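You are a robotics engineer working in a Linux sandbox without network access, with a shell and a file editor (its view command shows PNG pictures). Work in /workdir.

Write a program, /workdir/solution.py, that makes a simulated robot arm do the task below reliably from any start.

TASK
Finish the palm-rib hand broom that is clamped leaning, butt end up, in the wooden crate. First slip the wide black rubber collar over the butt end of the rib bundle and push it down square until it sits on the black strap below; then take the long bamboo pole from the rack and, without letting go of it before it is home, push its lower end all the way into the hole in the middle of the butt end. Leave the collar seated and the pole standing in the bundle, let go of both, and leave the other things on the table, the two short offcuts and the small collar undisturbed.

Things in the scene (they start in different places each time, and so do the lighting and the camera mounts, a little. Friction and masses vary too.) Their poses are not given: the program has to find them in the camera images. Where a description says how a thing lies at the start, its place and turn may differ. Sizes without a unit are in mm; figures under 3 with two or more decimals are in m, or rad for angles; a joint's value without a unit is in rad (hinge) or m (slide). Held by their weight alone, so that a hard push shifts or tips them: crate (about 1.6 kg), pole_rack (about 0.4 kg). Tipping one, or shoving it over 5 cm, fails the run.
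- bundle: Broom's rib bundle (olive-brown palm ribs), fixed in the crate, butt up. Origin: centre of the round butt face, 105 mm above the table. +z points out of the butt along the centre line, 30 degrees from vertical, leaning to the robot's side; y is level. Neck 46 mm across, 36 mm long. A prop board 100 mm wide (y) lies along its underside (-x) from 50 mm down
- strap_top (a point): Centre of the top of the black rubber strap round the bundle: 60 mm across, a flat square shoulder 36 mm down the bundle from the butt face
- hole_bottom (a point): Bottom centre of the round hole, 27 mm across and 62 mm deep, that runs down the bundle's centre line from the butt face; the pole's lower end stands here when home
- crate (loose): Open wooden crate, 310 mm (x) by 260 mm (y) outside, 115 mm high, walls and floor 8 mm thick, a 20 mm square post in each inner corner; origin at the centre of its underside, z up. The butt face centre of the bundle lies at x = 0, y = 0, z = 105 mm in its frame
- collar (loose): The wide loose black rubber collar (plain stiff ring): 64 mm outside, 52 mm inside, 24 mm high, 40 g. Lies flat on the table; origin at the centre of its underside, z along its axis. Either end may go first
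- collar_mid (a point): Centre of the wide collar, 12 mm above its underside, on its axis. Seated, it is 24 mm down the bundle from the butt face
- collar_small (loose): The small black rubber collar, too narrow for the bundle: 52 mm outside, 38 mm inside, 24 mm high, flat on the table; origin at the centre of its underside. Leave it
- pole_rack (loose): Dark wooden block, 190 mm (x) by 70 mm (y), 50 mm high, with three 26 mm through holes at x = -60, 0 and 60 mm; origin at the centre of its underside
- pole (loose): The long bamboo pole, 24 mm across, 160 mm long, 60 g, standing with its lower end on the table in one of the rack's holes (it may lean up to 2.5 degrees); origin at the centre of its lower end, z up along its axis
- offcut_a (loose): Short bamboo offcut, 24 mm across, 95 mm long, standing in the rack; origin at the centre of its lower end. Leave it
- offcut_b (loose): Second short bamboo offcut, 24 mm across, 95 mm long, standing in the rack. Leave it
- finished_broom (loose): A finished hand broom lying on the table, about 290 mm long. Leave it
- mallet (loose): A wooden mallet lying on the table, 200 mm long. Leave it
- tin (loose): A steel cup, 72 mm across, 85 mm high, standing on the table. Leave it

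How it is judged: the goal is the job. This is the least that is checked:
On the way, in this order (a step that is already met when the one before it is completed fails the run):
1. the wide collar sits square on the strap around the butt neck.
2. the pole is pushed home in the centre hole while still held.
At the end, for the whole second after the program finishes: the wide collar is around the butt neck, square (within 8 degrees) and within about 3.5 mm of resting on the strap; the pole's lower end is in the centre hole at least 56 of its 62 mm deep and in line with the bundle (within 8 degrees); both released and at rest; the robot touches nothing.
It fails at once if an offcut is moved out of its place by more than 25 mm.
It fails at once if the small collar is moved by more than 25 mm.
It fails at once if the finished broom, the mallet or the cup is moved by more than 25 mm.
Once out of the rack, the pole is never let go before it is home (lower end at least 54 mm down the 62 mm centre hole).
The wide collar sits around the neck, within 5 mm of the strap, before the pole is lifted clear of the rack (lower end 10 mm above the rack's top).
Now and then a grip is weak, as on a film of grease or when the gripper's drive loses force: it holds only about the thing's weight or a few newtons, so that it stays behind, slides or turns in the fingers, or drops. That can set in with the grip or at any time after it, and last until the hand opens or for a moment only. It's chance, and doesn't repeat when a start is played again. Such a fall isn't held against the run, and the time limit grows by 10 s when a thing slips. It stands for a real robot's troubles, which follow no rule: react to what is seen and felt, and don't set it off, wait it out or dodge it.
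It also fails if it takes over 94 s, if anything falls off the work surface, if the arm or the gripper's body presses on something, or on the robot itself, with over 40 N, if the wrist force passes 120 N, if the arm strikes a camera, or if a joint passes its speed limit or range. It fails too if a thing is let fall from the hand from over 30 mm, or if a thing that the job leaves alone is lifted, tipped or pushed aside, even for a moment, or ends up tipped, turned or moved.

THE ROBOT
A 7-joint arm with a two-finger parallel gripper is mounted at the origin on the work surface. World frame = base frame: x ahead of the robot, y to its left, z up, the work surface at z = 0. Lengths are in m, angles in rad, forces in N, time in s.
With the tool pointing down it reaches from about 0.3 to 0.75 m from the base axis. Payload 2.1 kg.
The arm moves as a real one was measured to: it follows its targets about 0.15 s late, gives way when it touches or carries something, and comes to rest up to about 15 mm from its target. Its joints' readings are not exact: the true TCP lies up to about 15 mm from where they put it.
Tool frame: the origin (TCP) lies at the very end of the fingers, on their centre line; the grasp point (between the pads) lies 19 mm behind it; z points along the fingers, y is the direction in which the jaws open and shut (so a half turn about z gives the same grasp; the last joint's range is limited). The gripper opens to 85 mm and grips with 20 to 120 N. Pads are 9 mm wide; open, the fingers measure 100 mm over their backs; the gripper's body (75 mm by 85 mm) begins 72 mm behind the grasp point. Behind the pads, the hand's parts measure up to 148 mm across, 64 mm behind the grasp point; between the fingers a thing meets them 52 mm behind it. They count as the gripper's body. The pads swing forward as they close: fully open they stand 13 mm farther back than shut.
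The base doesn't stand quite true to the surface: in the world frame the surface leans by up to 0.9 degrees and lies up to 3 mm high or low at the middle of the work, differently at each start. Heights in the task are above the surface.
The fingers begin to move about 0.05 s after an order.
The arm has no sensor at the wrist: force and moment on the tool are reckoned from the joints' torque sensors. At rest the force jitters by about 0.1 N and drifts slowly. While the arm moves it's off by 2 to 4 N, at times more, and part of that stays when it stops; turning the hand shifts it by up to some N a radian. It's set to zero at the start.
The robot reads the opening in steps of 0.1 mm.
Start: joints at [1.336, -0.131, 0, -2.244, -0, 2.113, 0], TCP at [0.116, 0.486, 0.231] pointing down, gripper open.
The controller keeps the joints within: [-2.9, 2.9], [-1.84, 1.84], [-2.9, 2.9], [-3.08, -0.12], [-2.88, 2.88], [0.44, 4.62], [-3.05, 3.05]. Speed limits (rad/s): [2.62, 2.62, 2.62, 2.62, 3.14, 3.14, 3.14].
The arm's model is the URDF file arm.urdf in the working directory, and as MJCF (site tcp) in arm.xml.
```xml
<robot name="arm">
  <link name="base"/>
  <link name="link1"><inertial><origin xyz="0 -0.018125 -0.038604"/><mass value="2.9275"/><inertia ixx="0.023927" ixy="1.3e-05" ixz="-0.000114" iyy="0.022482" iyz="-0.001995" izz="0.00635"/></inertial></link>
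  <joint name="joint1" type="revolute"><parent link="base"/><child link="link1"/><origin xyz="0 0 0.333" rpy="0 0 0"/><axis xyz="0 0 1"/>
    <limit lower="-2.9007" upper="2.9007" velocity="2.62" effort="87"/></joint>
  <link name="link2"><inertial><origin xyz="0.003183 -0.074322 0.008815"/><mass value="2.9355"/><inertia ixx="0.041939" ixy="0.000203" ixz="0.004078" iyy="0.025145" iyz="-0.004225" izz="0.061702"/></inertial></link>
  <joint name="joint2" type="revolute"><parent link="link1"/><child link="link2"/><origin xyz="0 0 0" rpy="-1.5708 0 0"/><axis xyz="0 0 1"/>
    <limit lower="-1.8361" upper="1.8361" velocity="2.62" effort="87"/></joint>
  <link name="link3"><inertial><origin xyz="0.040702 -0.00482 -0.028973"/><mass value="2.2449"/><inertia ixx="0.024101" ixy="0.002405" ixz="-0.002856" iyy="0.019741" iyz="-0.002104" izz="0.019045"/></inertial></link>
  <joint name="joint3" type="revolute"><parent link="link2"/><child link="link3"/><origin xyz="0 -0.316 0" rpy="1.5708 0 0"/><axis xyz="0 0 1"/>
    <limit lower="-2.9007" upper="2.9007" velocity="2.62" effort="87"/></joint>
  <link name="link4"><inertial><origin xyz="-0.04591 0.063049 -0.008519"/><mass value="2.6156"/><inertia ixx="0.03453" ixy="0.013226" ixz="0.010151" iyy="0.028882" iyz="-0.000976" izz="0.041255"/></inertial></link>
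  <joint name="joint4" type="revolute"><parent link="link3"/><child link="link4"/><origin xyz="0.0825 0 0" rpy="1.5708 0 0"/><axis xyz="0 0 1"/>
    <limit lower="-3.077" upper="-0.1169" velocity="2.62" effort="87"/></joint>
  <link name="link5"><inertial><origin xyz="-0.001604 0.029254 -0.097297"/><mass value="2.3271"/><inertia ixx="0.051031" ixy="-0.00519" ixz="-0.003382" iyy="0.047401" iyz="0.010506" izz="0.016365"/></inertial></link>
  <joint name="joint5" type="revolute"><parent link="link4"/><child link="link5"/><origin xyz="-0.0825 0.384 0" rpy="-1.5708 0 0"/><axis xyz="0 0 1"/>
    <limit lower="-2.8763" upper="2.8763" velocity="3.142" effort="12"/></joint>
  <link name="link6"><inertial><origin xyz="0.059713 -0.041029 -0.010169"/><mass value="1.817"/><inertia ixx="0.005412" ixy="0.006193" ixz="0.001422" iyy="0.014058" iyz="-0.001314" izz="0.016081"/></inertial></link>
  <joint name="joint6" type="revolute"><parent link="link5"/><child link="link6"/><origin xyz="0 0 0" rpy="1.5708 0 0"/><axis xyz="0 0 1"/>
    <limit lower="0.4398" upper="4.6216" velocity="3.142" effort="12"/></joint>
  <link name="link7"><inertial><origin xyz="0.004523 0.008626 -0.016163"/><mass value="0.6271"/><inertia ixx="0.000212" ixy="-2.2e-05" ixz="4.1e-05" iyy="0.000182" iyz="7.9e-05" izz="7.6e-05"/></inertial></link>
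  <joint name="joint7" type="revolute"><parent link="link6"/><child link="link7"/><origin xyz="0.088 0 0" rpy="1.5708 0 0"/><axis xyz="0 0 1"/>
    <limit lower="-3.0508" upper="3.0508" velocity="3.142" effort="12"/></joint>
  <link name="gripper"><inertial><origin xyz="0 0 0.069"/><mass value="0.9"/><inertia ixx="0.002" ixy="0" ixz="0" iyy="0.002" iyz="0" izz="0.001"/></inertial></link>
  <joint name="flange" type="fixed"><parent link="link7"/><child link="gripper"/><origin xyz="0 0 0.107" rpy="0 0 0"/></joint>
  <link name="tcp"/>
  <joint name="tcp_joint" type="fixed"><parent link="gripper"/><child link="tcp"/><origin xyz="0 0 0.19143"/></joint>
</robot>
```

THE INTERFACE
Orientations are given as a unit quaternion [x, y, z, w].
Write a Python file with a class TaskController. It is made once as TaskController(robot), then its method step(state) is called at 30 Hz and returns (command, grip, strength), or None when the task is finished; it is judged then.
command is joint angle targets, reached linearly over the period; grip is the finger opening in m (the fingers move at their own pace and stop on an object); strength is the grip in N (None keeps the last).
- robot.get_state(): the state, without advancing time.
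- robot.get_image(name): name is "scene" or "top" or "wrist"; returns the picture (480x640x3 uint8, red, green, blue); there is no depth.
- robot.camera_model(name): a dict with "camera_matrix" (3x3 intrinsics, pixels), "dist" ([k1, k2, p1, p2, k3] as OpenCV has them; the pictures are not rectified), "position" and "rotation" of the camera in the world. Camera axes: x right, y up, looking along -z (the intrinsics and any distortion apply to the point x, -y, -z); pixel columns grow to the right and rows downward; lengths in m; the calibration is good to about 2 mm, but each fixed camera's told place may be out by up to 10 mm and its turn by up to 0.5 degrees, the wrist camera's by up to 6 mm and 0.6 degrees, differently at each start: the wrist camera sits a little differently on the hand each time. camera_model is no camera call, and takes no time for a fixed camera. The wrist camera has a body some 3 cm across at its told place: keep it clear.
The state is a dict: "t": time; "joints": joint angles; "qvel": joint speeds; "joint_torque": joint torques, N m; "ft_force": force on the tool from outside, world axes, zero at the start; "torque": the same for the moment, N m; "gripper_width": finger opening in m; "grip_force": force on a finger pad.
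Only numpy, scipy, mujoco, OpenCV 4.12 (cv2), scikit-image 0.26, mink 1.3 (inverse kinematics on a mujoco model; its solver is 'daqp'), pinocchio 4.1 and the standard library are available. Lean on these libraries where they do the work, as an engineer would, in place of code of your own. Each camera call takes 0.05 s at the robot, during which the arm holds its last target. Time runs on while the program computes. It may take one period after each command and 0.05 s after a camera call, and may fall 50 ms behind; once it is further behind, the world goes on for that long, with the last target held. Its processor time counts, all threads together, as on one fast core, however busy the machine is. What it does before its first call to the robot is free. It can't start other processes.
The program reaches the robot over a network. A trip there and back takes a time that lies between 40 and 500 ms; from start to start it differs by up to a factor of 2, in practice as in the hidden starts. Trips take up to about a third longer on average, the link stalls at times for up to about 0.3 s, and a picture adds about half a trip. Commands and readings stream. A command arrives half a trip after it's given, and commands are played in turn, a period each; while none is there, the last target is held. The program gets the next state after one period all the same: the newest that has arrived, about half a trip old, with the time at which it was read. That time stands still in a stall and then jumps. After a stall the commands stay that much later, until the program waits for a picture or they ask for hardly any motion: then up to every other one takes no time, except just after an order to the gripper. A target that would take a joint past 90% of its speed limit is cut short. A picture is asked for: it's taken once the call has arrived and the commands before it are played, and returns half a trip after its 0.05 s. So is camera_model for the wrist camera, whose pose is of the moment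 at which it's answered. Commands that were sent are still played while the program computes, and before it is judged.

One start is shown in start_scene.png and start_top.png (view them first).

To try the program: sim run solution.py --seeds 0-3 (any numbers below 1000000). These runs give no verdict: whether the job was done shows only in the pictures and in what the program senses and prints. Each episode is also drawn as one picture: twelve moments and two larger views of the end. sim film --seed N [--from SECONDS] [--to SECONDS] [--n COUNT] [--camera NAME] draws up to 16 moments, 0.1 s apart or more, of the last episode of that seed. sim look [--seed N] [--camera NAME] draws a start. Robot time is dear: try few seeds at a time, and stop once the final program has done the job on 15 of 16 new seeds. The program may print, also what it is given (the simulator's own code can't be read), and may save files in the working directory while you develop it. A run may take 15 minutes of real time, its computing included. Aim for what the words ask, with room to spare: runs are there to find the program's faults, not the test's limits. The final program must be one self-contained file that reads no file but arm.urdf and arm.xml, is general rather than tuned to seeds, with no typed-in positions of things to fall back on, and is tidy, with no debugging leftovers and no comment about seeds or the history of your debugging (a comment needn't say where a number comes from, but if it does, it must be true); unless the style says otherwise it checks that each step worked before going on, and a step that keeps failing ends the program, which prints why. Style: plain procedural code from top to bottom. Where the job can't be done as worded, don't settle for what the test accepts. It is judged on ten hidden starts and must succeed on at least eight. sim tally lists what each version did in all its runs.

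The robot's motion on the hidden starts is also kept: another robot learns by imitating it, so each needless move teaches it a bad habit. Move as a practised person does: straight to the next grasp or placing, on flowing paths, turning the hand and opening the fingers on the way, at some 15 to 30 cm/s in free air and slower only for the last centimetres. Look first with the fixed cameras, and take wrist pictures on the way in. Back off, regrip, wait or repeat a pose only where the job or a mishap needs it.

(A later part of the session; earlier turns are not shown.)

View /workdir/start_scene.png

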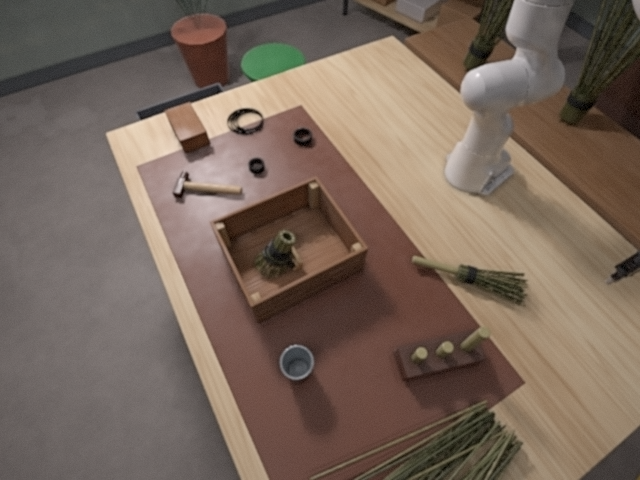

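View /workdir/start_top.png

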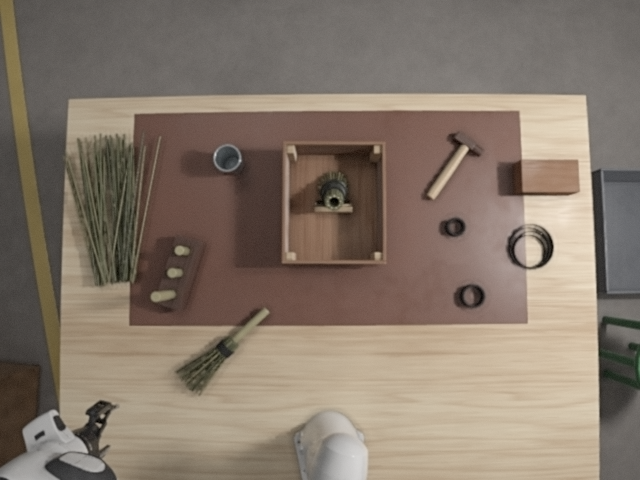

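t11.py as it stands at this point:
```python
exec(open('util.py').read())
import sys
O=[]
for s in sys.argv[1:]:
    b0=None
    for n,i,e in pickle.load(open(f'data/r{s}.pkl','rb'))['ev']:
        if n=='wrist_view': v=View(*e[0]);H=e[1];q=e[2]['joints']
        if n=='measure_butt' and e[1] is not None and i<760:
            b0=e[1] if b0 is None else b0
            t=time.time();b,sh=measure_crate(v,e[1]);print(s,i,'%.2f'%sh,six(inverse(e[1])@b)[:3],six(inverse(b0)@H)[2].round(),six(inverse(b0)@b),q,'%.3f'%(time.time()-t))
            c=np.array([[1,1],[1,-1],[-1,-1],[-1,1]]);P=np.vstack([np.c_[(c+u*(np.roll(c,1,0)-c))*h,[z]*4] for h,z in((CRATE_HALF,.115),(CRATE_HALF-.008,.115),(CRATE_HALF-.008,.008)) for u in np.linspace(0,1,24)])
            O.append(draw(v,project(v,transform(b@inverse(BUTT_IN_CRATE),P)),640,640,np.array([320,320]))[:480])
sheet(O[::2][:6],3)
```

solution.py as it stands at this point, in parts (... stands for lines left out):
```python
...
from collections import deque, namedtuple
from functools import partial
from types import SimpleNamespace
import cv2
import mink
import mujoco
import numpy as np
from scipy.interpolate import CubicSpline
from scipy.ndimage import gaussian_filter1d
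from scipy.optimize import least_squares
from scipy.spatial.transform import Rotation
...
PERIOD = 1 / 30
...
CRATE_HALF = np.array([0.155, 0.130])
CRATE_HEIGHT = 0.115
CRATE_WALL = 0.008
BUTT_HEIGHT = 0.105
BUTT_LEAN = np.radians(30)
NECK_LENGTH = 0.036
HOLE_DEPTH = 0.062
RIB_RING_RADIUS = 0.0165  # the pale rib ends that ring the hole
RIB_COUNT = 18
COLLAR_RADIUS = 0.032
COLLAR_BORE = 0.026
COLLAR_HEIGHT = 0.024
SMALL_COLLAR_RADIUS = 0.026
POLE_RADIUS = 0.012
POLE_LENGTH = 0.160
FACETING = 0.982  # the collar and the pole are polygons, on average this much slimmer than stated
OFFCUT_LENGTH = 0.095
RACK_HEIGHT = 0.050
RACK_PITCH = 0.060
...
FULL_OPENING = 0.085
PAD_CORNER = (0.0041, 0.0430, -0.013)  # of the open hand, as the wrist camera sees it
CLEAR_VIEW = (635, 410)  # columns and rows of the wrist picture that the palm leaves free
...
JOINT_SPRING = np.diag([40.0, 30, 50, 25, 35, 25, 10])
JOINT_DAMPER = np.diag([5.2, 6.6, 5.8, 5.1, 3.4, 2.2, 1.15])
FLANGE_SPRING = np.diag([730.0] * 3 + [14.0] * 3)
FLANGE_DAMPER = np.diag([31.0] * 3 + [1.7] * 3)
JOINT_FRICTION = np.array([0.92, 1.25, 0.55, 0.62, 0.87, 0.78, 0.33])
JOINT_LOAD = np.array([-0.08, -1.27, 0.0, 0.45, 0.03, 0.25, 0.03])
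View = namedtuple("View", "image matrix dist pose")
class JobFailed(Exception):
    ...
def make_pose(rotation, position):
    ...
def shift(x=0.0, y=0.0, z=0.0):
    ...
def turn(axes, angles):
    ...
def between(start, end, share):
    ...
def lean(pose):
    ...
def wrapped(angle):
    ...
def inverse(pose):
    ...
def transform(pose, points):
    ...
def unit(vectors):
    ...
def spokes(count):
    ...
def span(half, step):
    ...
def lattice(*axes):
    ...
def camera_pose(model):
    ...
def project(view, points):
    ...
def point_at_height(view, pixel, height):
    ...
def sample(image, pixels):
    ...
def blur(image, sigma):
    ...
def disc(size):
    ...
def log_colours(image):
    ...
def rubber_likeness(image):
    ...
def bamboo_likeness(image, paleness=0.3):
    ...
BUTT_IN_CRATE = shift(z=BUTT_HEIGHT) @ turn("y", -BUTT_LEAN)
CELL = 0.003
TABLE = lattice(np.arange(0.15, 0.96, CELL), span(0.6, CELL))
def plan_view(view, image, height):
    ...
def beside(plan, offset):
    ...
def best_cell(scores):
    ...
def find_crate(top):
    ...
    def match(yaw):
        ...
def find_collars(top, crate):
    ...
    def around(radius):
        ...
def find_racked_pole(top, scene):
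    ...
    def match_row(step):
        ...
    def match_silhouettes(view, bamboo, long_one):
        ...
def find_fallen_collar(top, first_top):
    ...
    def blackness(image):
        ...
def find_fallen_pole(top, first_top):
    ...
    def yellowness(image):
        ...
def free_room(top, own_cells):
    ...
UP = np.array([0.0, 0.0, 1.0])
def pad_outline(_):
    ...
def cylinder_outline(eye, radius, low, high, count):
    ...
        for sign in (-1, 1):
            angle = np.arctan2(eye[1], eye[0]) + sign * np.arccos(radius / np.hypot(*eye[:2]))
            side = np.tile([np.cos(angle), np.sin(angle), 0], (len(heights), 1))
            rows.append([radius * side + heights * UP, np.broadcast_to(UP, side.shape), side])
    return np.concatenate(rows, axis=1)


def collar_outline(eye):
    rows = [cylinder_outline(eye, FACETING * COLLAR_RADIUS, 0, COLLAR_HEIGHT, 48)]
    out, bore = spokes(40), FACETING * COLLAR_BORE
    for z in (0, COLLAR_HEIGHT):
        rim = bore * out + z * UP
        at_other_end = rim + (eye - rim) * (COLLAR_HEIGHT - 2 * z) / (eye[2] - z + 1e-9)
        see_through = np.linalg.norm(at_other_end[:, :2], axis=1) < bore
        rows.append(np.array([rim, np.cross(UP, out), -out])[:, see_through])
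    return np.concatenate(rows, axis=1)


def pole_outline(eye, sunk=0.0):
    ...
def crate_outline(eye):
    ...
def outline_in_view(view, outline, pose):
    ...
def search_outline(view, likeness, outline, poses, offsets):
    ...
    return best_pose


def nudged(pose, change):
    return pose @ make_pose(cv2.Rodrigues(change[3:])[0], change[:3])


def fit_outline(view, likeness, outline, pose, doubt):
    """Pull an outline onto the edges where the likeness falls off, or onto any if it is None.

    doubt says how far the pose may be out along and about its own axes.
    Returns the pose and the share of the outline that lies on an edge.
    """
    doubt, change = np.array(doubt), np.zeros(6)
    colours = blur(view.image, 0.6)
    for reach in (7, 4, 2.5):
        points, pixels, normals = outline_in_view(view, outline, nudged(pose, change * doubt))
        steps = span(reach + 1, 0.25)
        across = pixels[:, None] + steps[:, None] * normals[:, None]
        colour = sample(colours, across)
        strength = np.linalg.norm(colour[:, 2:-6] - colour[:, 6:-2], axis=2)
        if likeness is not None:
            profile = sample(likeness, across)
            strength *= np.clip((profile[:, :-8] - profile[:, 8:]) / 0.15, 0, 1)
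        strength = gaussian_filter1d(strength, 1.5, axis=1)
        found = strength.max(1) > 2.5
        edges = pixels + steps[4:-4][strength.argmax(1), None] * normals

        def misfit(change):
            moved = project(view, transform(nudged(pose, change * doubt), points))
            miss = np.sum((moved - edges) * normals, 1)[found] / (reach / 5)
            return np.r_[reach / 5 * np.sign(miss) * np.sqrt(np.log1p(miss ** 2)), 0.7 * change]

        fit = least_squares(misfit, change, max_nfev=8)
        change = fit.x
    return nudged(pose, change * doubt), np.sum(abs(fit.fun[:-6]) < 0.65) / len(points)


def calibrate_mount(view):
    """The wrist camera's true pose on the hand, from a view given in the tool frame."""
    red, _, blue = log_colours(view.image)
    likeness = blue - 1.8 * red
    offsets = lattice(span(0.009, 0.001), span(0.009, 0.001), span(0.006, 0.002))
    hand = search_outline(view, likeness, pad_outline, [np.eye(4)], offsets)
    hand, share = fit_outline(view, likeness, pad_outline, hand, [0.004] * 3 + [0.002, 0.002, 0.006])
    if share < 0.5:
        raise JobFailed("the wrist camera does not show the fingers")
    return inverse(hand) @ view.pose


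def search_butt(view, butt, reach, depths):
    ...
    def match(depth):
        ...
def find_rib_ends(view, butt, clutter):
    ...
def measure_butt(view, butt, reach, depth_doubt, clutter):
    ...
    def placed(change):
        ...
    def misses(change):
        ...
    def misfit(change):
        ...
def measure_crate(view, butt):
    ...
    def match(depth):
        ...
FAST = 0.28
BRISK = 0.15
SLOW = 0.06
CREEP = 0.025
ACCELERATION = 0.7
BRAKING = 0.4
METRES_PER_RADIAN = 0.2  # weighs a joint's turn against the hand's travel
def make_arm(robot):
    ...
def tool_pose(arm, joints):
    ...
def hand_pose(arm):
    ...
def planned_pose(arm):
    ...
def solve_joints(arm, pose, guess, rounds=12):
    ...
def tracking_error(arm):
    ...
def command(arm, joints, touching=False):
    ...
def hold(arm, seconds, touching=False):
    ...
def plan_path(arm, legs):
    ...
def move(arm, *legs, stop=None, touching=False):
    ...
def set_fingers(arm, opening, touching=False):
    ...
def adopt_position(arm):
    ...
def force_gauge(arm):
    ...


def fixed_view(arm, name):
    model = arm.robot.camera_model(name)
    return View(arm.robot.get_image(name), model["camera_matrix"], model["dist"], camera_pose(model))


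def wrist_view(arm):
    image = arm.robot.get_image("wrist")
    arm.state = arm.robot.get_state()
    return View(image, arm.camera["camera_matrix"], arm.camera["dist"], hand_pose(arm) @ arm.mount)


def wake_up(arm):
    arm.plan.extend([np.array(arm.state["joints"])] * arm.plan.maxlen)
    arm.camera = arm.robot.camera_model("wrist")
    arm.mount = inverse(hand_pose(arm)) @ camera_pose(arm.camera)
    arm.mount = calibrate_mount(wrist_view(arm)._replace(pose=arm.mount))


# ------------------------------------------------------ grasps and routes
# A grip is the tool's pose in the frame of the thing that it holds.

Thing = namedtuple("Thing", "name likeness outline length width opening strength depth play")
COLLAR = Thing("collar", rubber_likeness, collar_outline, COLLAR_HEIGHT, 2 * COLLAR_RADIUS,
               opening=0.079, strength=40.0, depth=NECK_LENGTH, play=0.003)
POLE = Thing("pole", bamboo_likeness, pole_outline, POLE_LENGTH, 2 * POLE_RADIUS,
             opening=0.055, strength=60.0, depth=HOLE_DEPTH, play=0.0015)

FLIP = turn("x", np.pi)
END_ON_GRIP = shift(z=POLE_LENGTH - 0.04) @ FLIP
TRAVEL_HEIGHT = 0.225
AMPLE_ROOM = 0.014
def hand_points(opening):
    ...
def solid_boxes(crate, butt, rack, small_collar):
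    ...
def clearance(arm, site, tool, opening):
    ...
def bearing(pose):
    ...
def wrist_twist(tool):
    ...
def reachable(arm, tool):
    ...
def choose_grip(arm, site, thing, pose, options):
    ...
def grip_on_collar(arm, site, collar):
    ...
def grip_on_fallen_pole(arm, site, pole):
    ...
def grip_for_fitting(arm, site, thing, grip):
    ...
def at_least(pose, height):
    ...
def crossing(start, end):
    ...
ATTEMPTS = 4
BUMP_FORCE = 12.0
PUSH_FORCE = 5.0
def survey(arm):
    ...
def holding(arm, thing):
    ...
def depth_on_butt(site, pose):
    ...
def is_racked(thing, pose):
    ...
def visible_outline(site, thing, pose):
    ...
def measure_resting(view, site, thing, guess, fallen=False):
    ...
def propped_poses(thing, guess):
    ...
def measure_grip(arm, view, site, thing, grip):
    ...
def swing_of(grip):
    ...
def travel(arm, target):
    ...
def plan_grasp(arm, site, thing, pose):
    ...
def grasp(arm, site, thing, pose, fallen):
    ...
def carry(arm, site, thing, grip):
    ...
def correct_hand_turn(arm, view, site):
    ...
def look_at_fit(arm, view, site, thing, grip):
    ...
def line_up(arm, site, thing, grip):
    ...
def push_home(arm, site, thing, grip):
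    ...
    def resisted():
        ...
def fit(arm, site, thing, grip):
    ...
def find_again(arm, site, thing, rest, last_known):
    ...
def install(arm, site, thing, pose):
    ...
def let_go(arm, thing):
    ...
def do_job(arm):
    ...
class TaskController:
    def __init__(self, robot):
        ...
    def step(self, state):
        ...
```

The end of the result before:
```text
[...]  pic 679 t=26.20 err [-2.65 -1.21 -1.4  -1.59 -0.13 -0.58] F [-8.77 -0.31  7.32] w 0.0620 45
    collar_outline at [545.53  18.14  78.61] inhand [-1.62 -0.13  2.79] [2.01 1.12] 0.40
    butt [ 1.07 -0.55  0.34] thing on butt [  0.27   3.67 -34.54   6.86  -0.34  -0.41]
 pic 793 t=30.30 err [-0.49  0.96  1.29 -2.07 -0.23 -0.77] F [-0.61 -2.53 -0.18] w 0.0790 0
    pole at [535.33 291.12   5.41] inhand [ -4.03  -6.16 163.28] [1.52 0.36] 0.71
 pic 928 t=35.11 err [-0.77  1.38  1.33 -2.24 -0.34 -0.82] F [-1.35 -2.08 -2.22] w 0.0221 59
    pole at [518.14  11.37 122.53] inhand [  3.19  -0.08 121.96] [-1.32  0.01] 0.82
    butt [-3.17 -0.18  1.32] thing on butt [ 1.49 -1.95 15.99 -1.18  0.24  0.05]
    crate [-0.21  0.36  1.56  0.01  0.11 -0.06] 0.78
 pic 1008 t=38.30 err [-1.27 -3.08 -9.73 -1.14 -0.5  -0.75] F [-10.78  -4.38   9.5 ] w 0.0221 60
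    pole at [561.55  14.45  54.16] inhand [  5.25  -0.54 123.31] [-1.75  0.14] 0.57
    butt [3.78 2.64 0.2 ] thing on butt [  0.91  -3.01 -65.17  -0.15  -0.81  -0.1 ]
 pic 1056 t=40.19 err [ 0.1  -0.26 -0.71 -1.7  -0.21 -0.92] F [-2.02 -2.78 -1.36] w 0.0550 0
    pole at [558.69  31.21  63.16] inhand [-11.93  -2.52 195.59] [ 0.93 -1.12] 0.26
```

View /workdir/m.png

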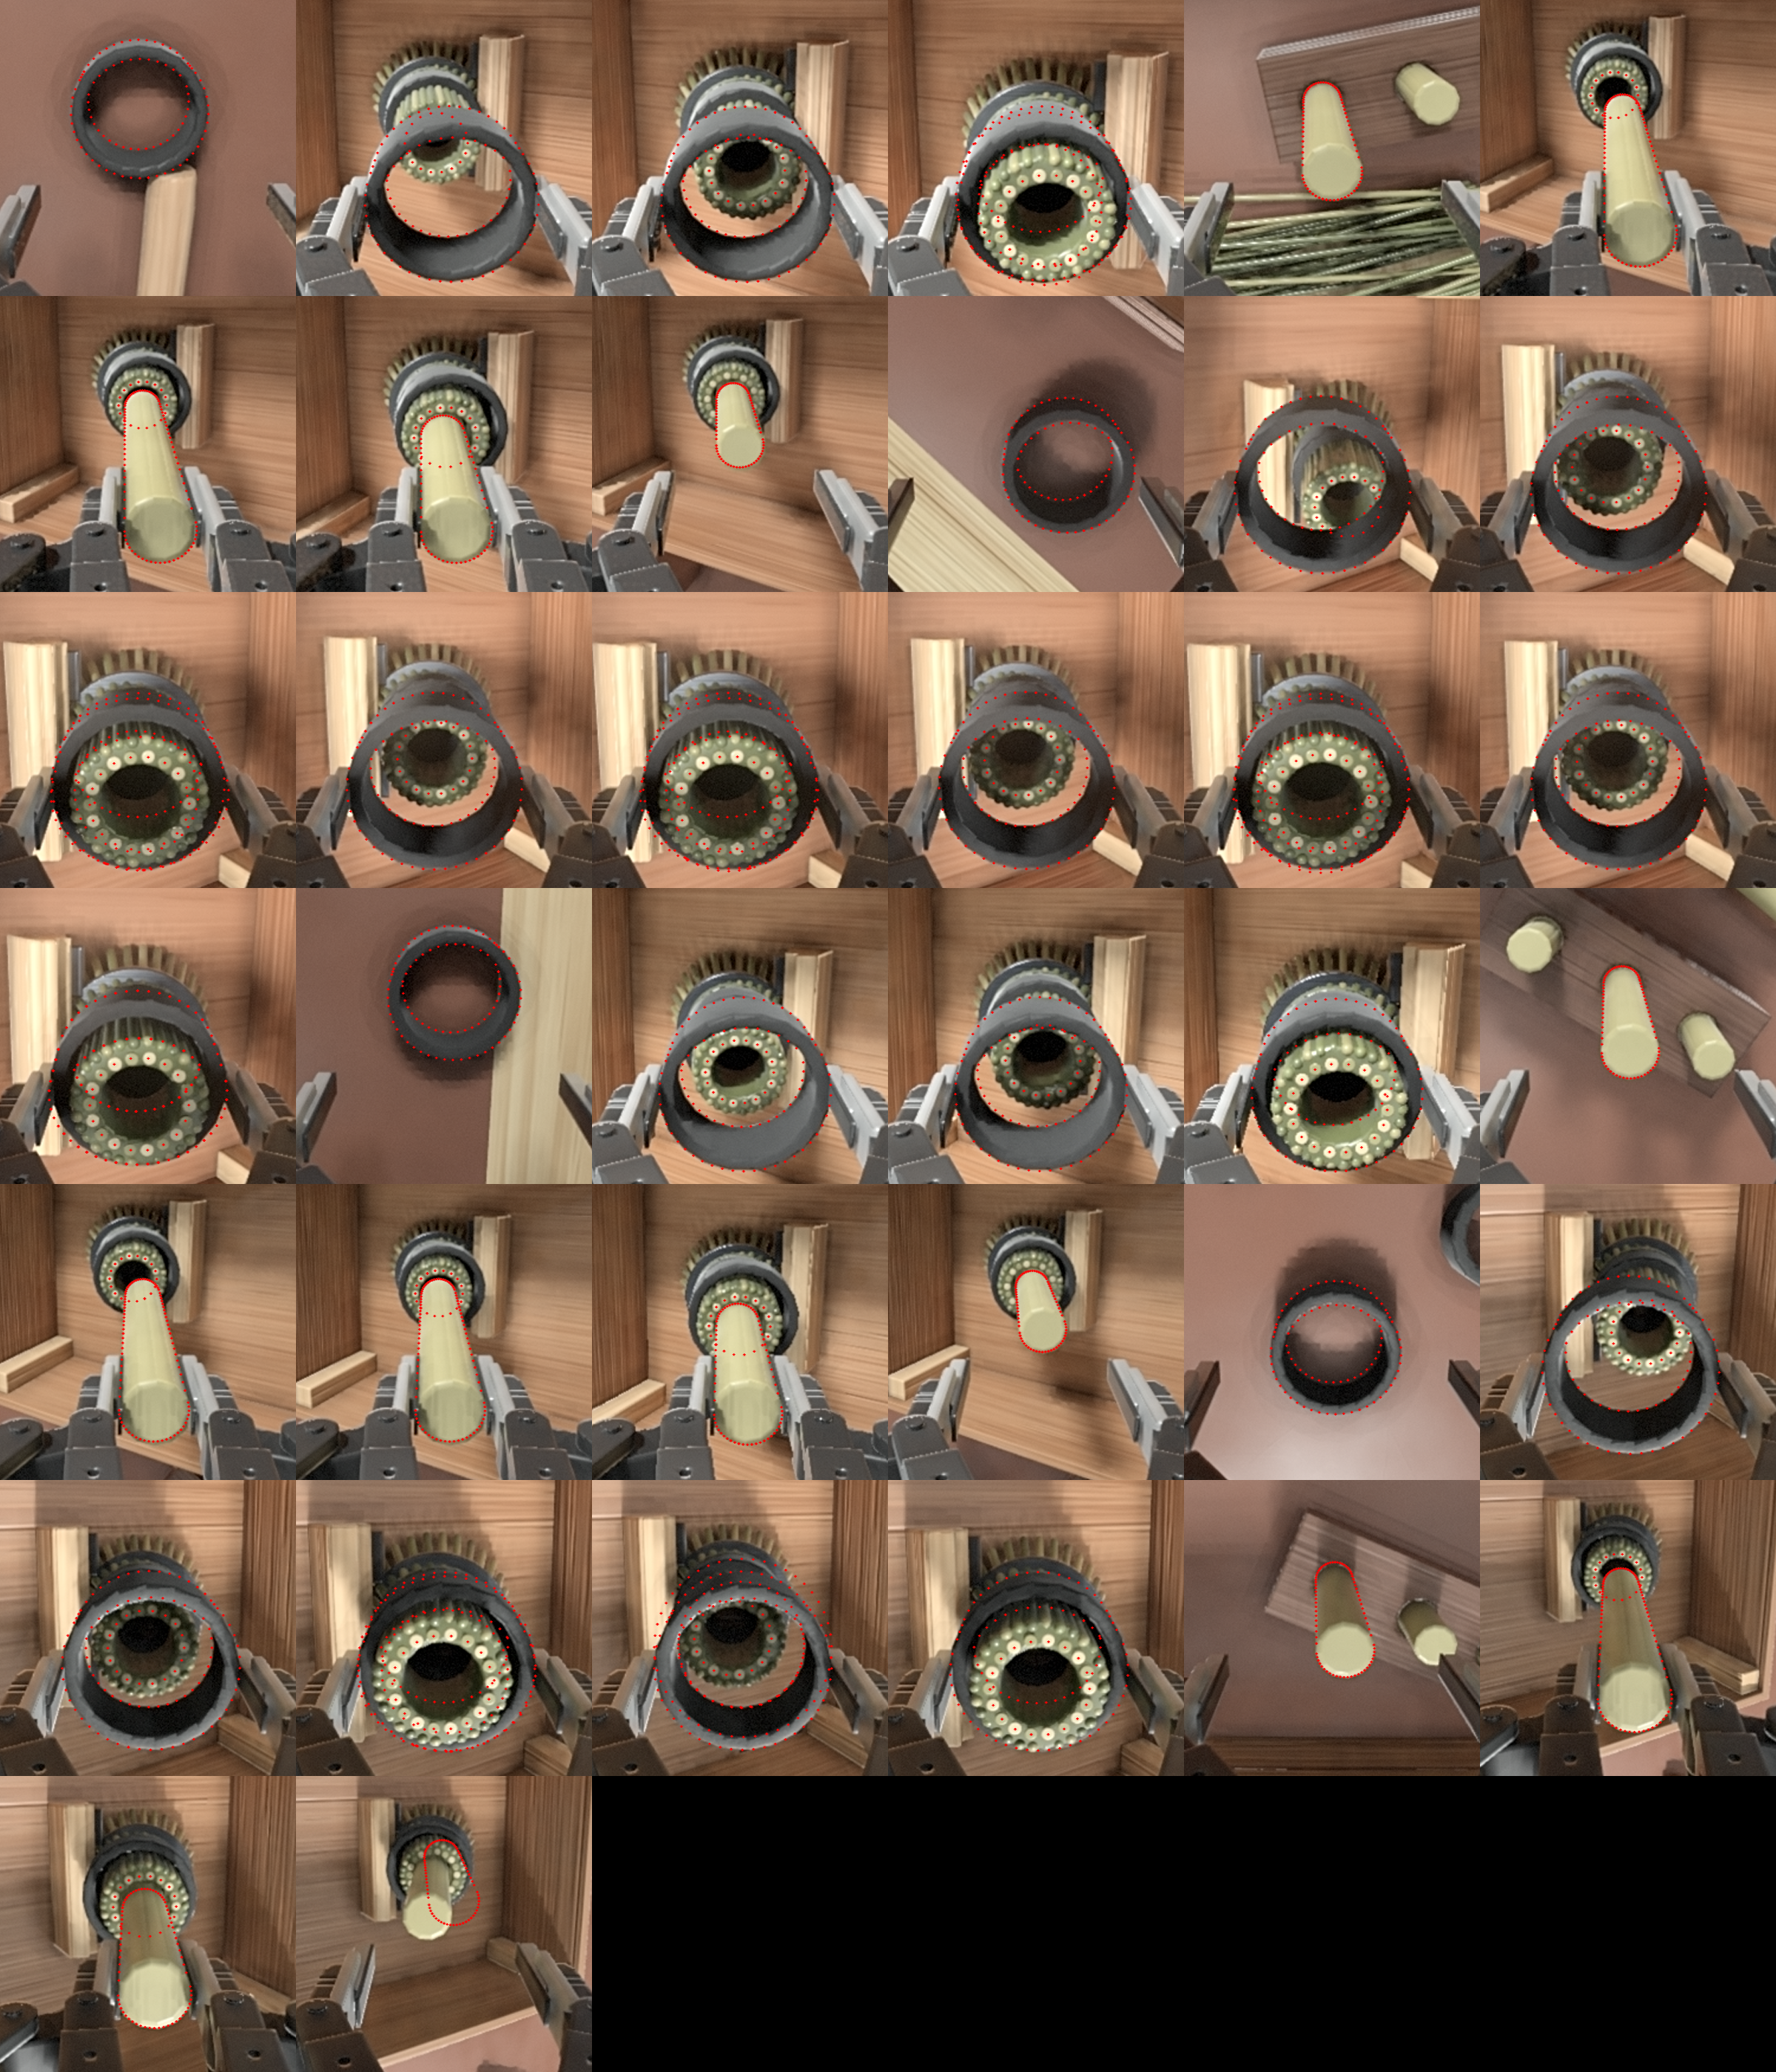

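```bash
cd /workdir; cat > t13.py <<'E'
exec(open('util.py').read())
O=[];C=[]
for s in range(4):
    k=0;c=0
    for n,i,e in pickle.load(open(f'data/r{s}.pkl','rb'))['ev']:
        if n=='wrist_view': v=View(*e[0]);H=e[1]
        if n=='fit_outline' and e[0]=='pole':
            if k in(0,2): O.append(draw(v,e[3][::2],150 if k else 110,600))
            k+=1
        if n=='fit_outline' and e[0]=='collar_outline':
            if c<2: C.append((v,e[2][0],H))
            if c==1 and s: O.append(draw(v,e[3],165,600))
            c+=1
sheet(O,3)
FACETING=1
for COLLAR_RADIUS in(.0315,):
  for COLLAR_BORE in(.0248,.0252,.0256,.026):
   for COLLAR_HEIGHT in(.022,.023,.024):
    R=[fit_outline(v,rubber_likeness(v.image),collar_outline,p,[.01]*3+[.1,.1,0]) for v,p,H in C]
    print(COLLAR_BORE,COLLAR_HEIGHT,'%.3f'%np.mean([r[1] for r in R]),np.array([np.degrees((inverse(c[2])@r[0])[0,2]) for r,c in zip(R,C)]))
E
python3 t13.py
```

View /workdir/m.png

```text
0.0248 0.022 0.691 [-2.84 -2.57 -4.86 -5.13 -3.8  -3.37 -5.51 -5.76]
0.0248 0.023 0.659 [-3.09 -3.24 -5.29 -6.7  -4.35 -4.05 -6.14 -6.64]
0.0248 0.024 0.652 [-4.13 -4.19 -5.67 -8.1  -5.28 -4.59 -6.53 -7.36]
0.0252 0.022 0.743 [-1.5  -1.62 -3.59 -3.67 -1.76 -2.26 -4.45 -4.26]
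0.0252 0.023 0.730 [-2.16 -2.36 -4.11 -5.08 -2.61 -3.01 -5.11 -5.28]
0.0252 0.024 0.708 [-2.85 -3.04 -4.61 -6.53 -3.58 -3.55 -5.65 -6.01]
0.0256 0.022 0.801 [ 0.07 -0.42 -2.56 -2.84 -0.33 -1.26 -3.33 -2.93]
0.0256 0.023 0.772 [-0.64 -1.26 -3.1  -3.7  -1.28 -1.96 -4.04 -3.93]
0.0256 0.024 0.743 [-1.46 -1.86 -3.46 -5.2  -1.93 -2.47 -4.63 -4.73]
0.026 0.022 0.825 [ 1.57  0.73 -1.38 -1.64  0.85 -0.34 -1.98 -1.78]
0.026 0.023 0.807 [ 0.75 -0.05 -2.11 -2.76  0.18 -1.11 -2.75 -2.56]
0.026 0.024 0.776 [-0.15 -0.81 -2.57 -3.64 -0.63 -1.56 -3.48 -3.51]
```

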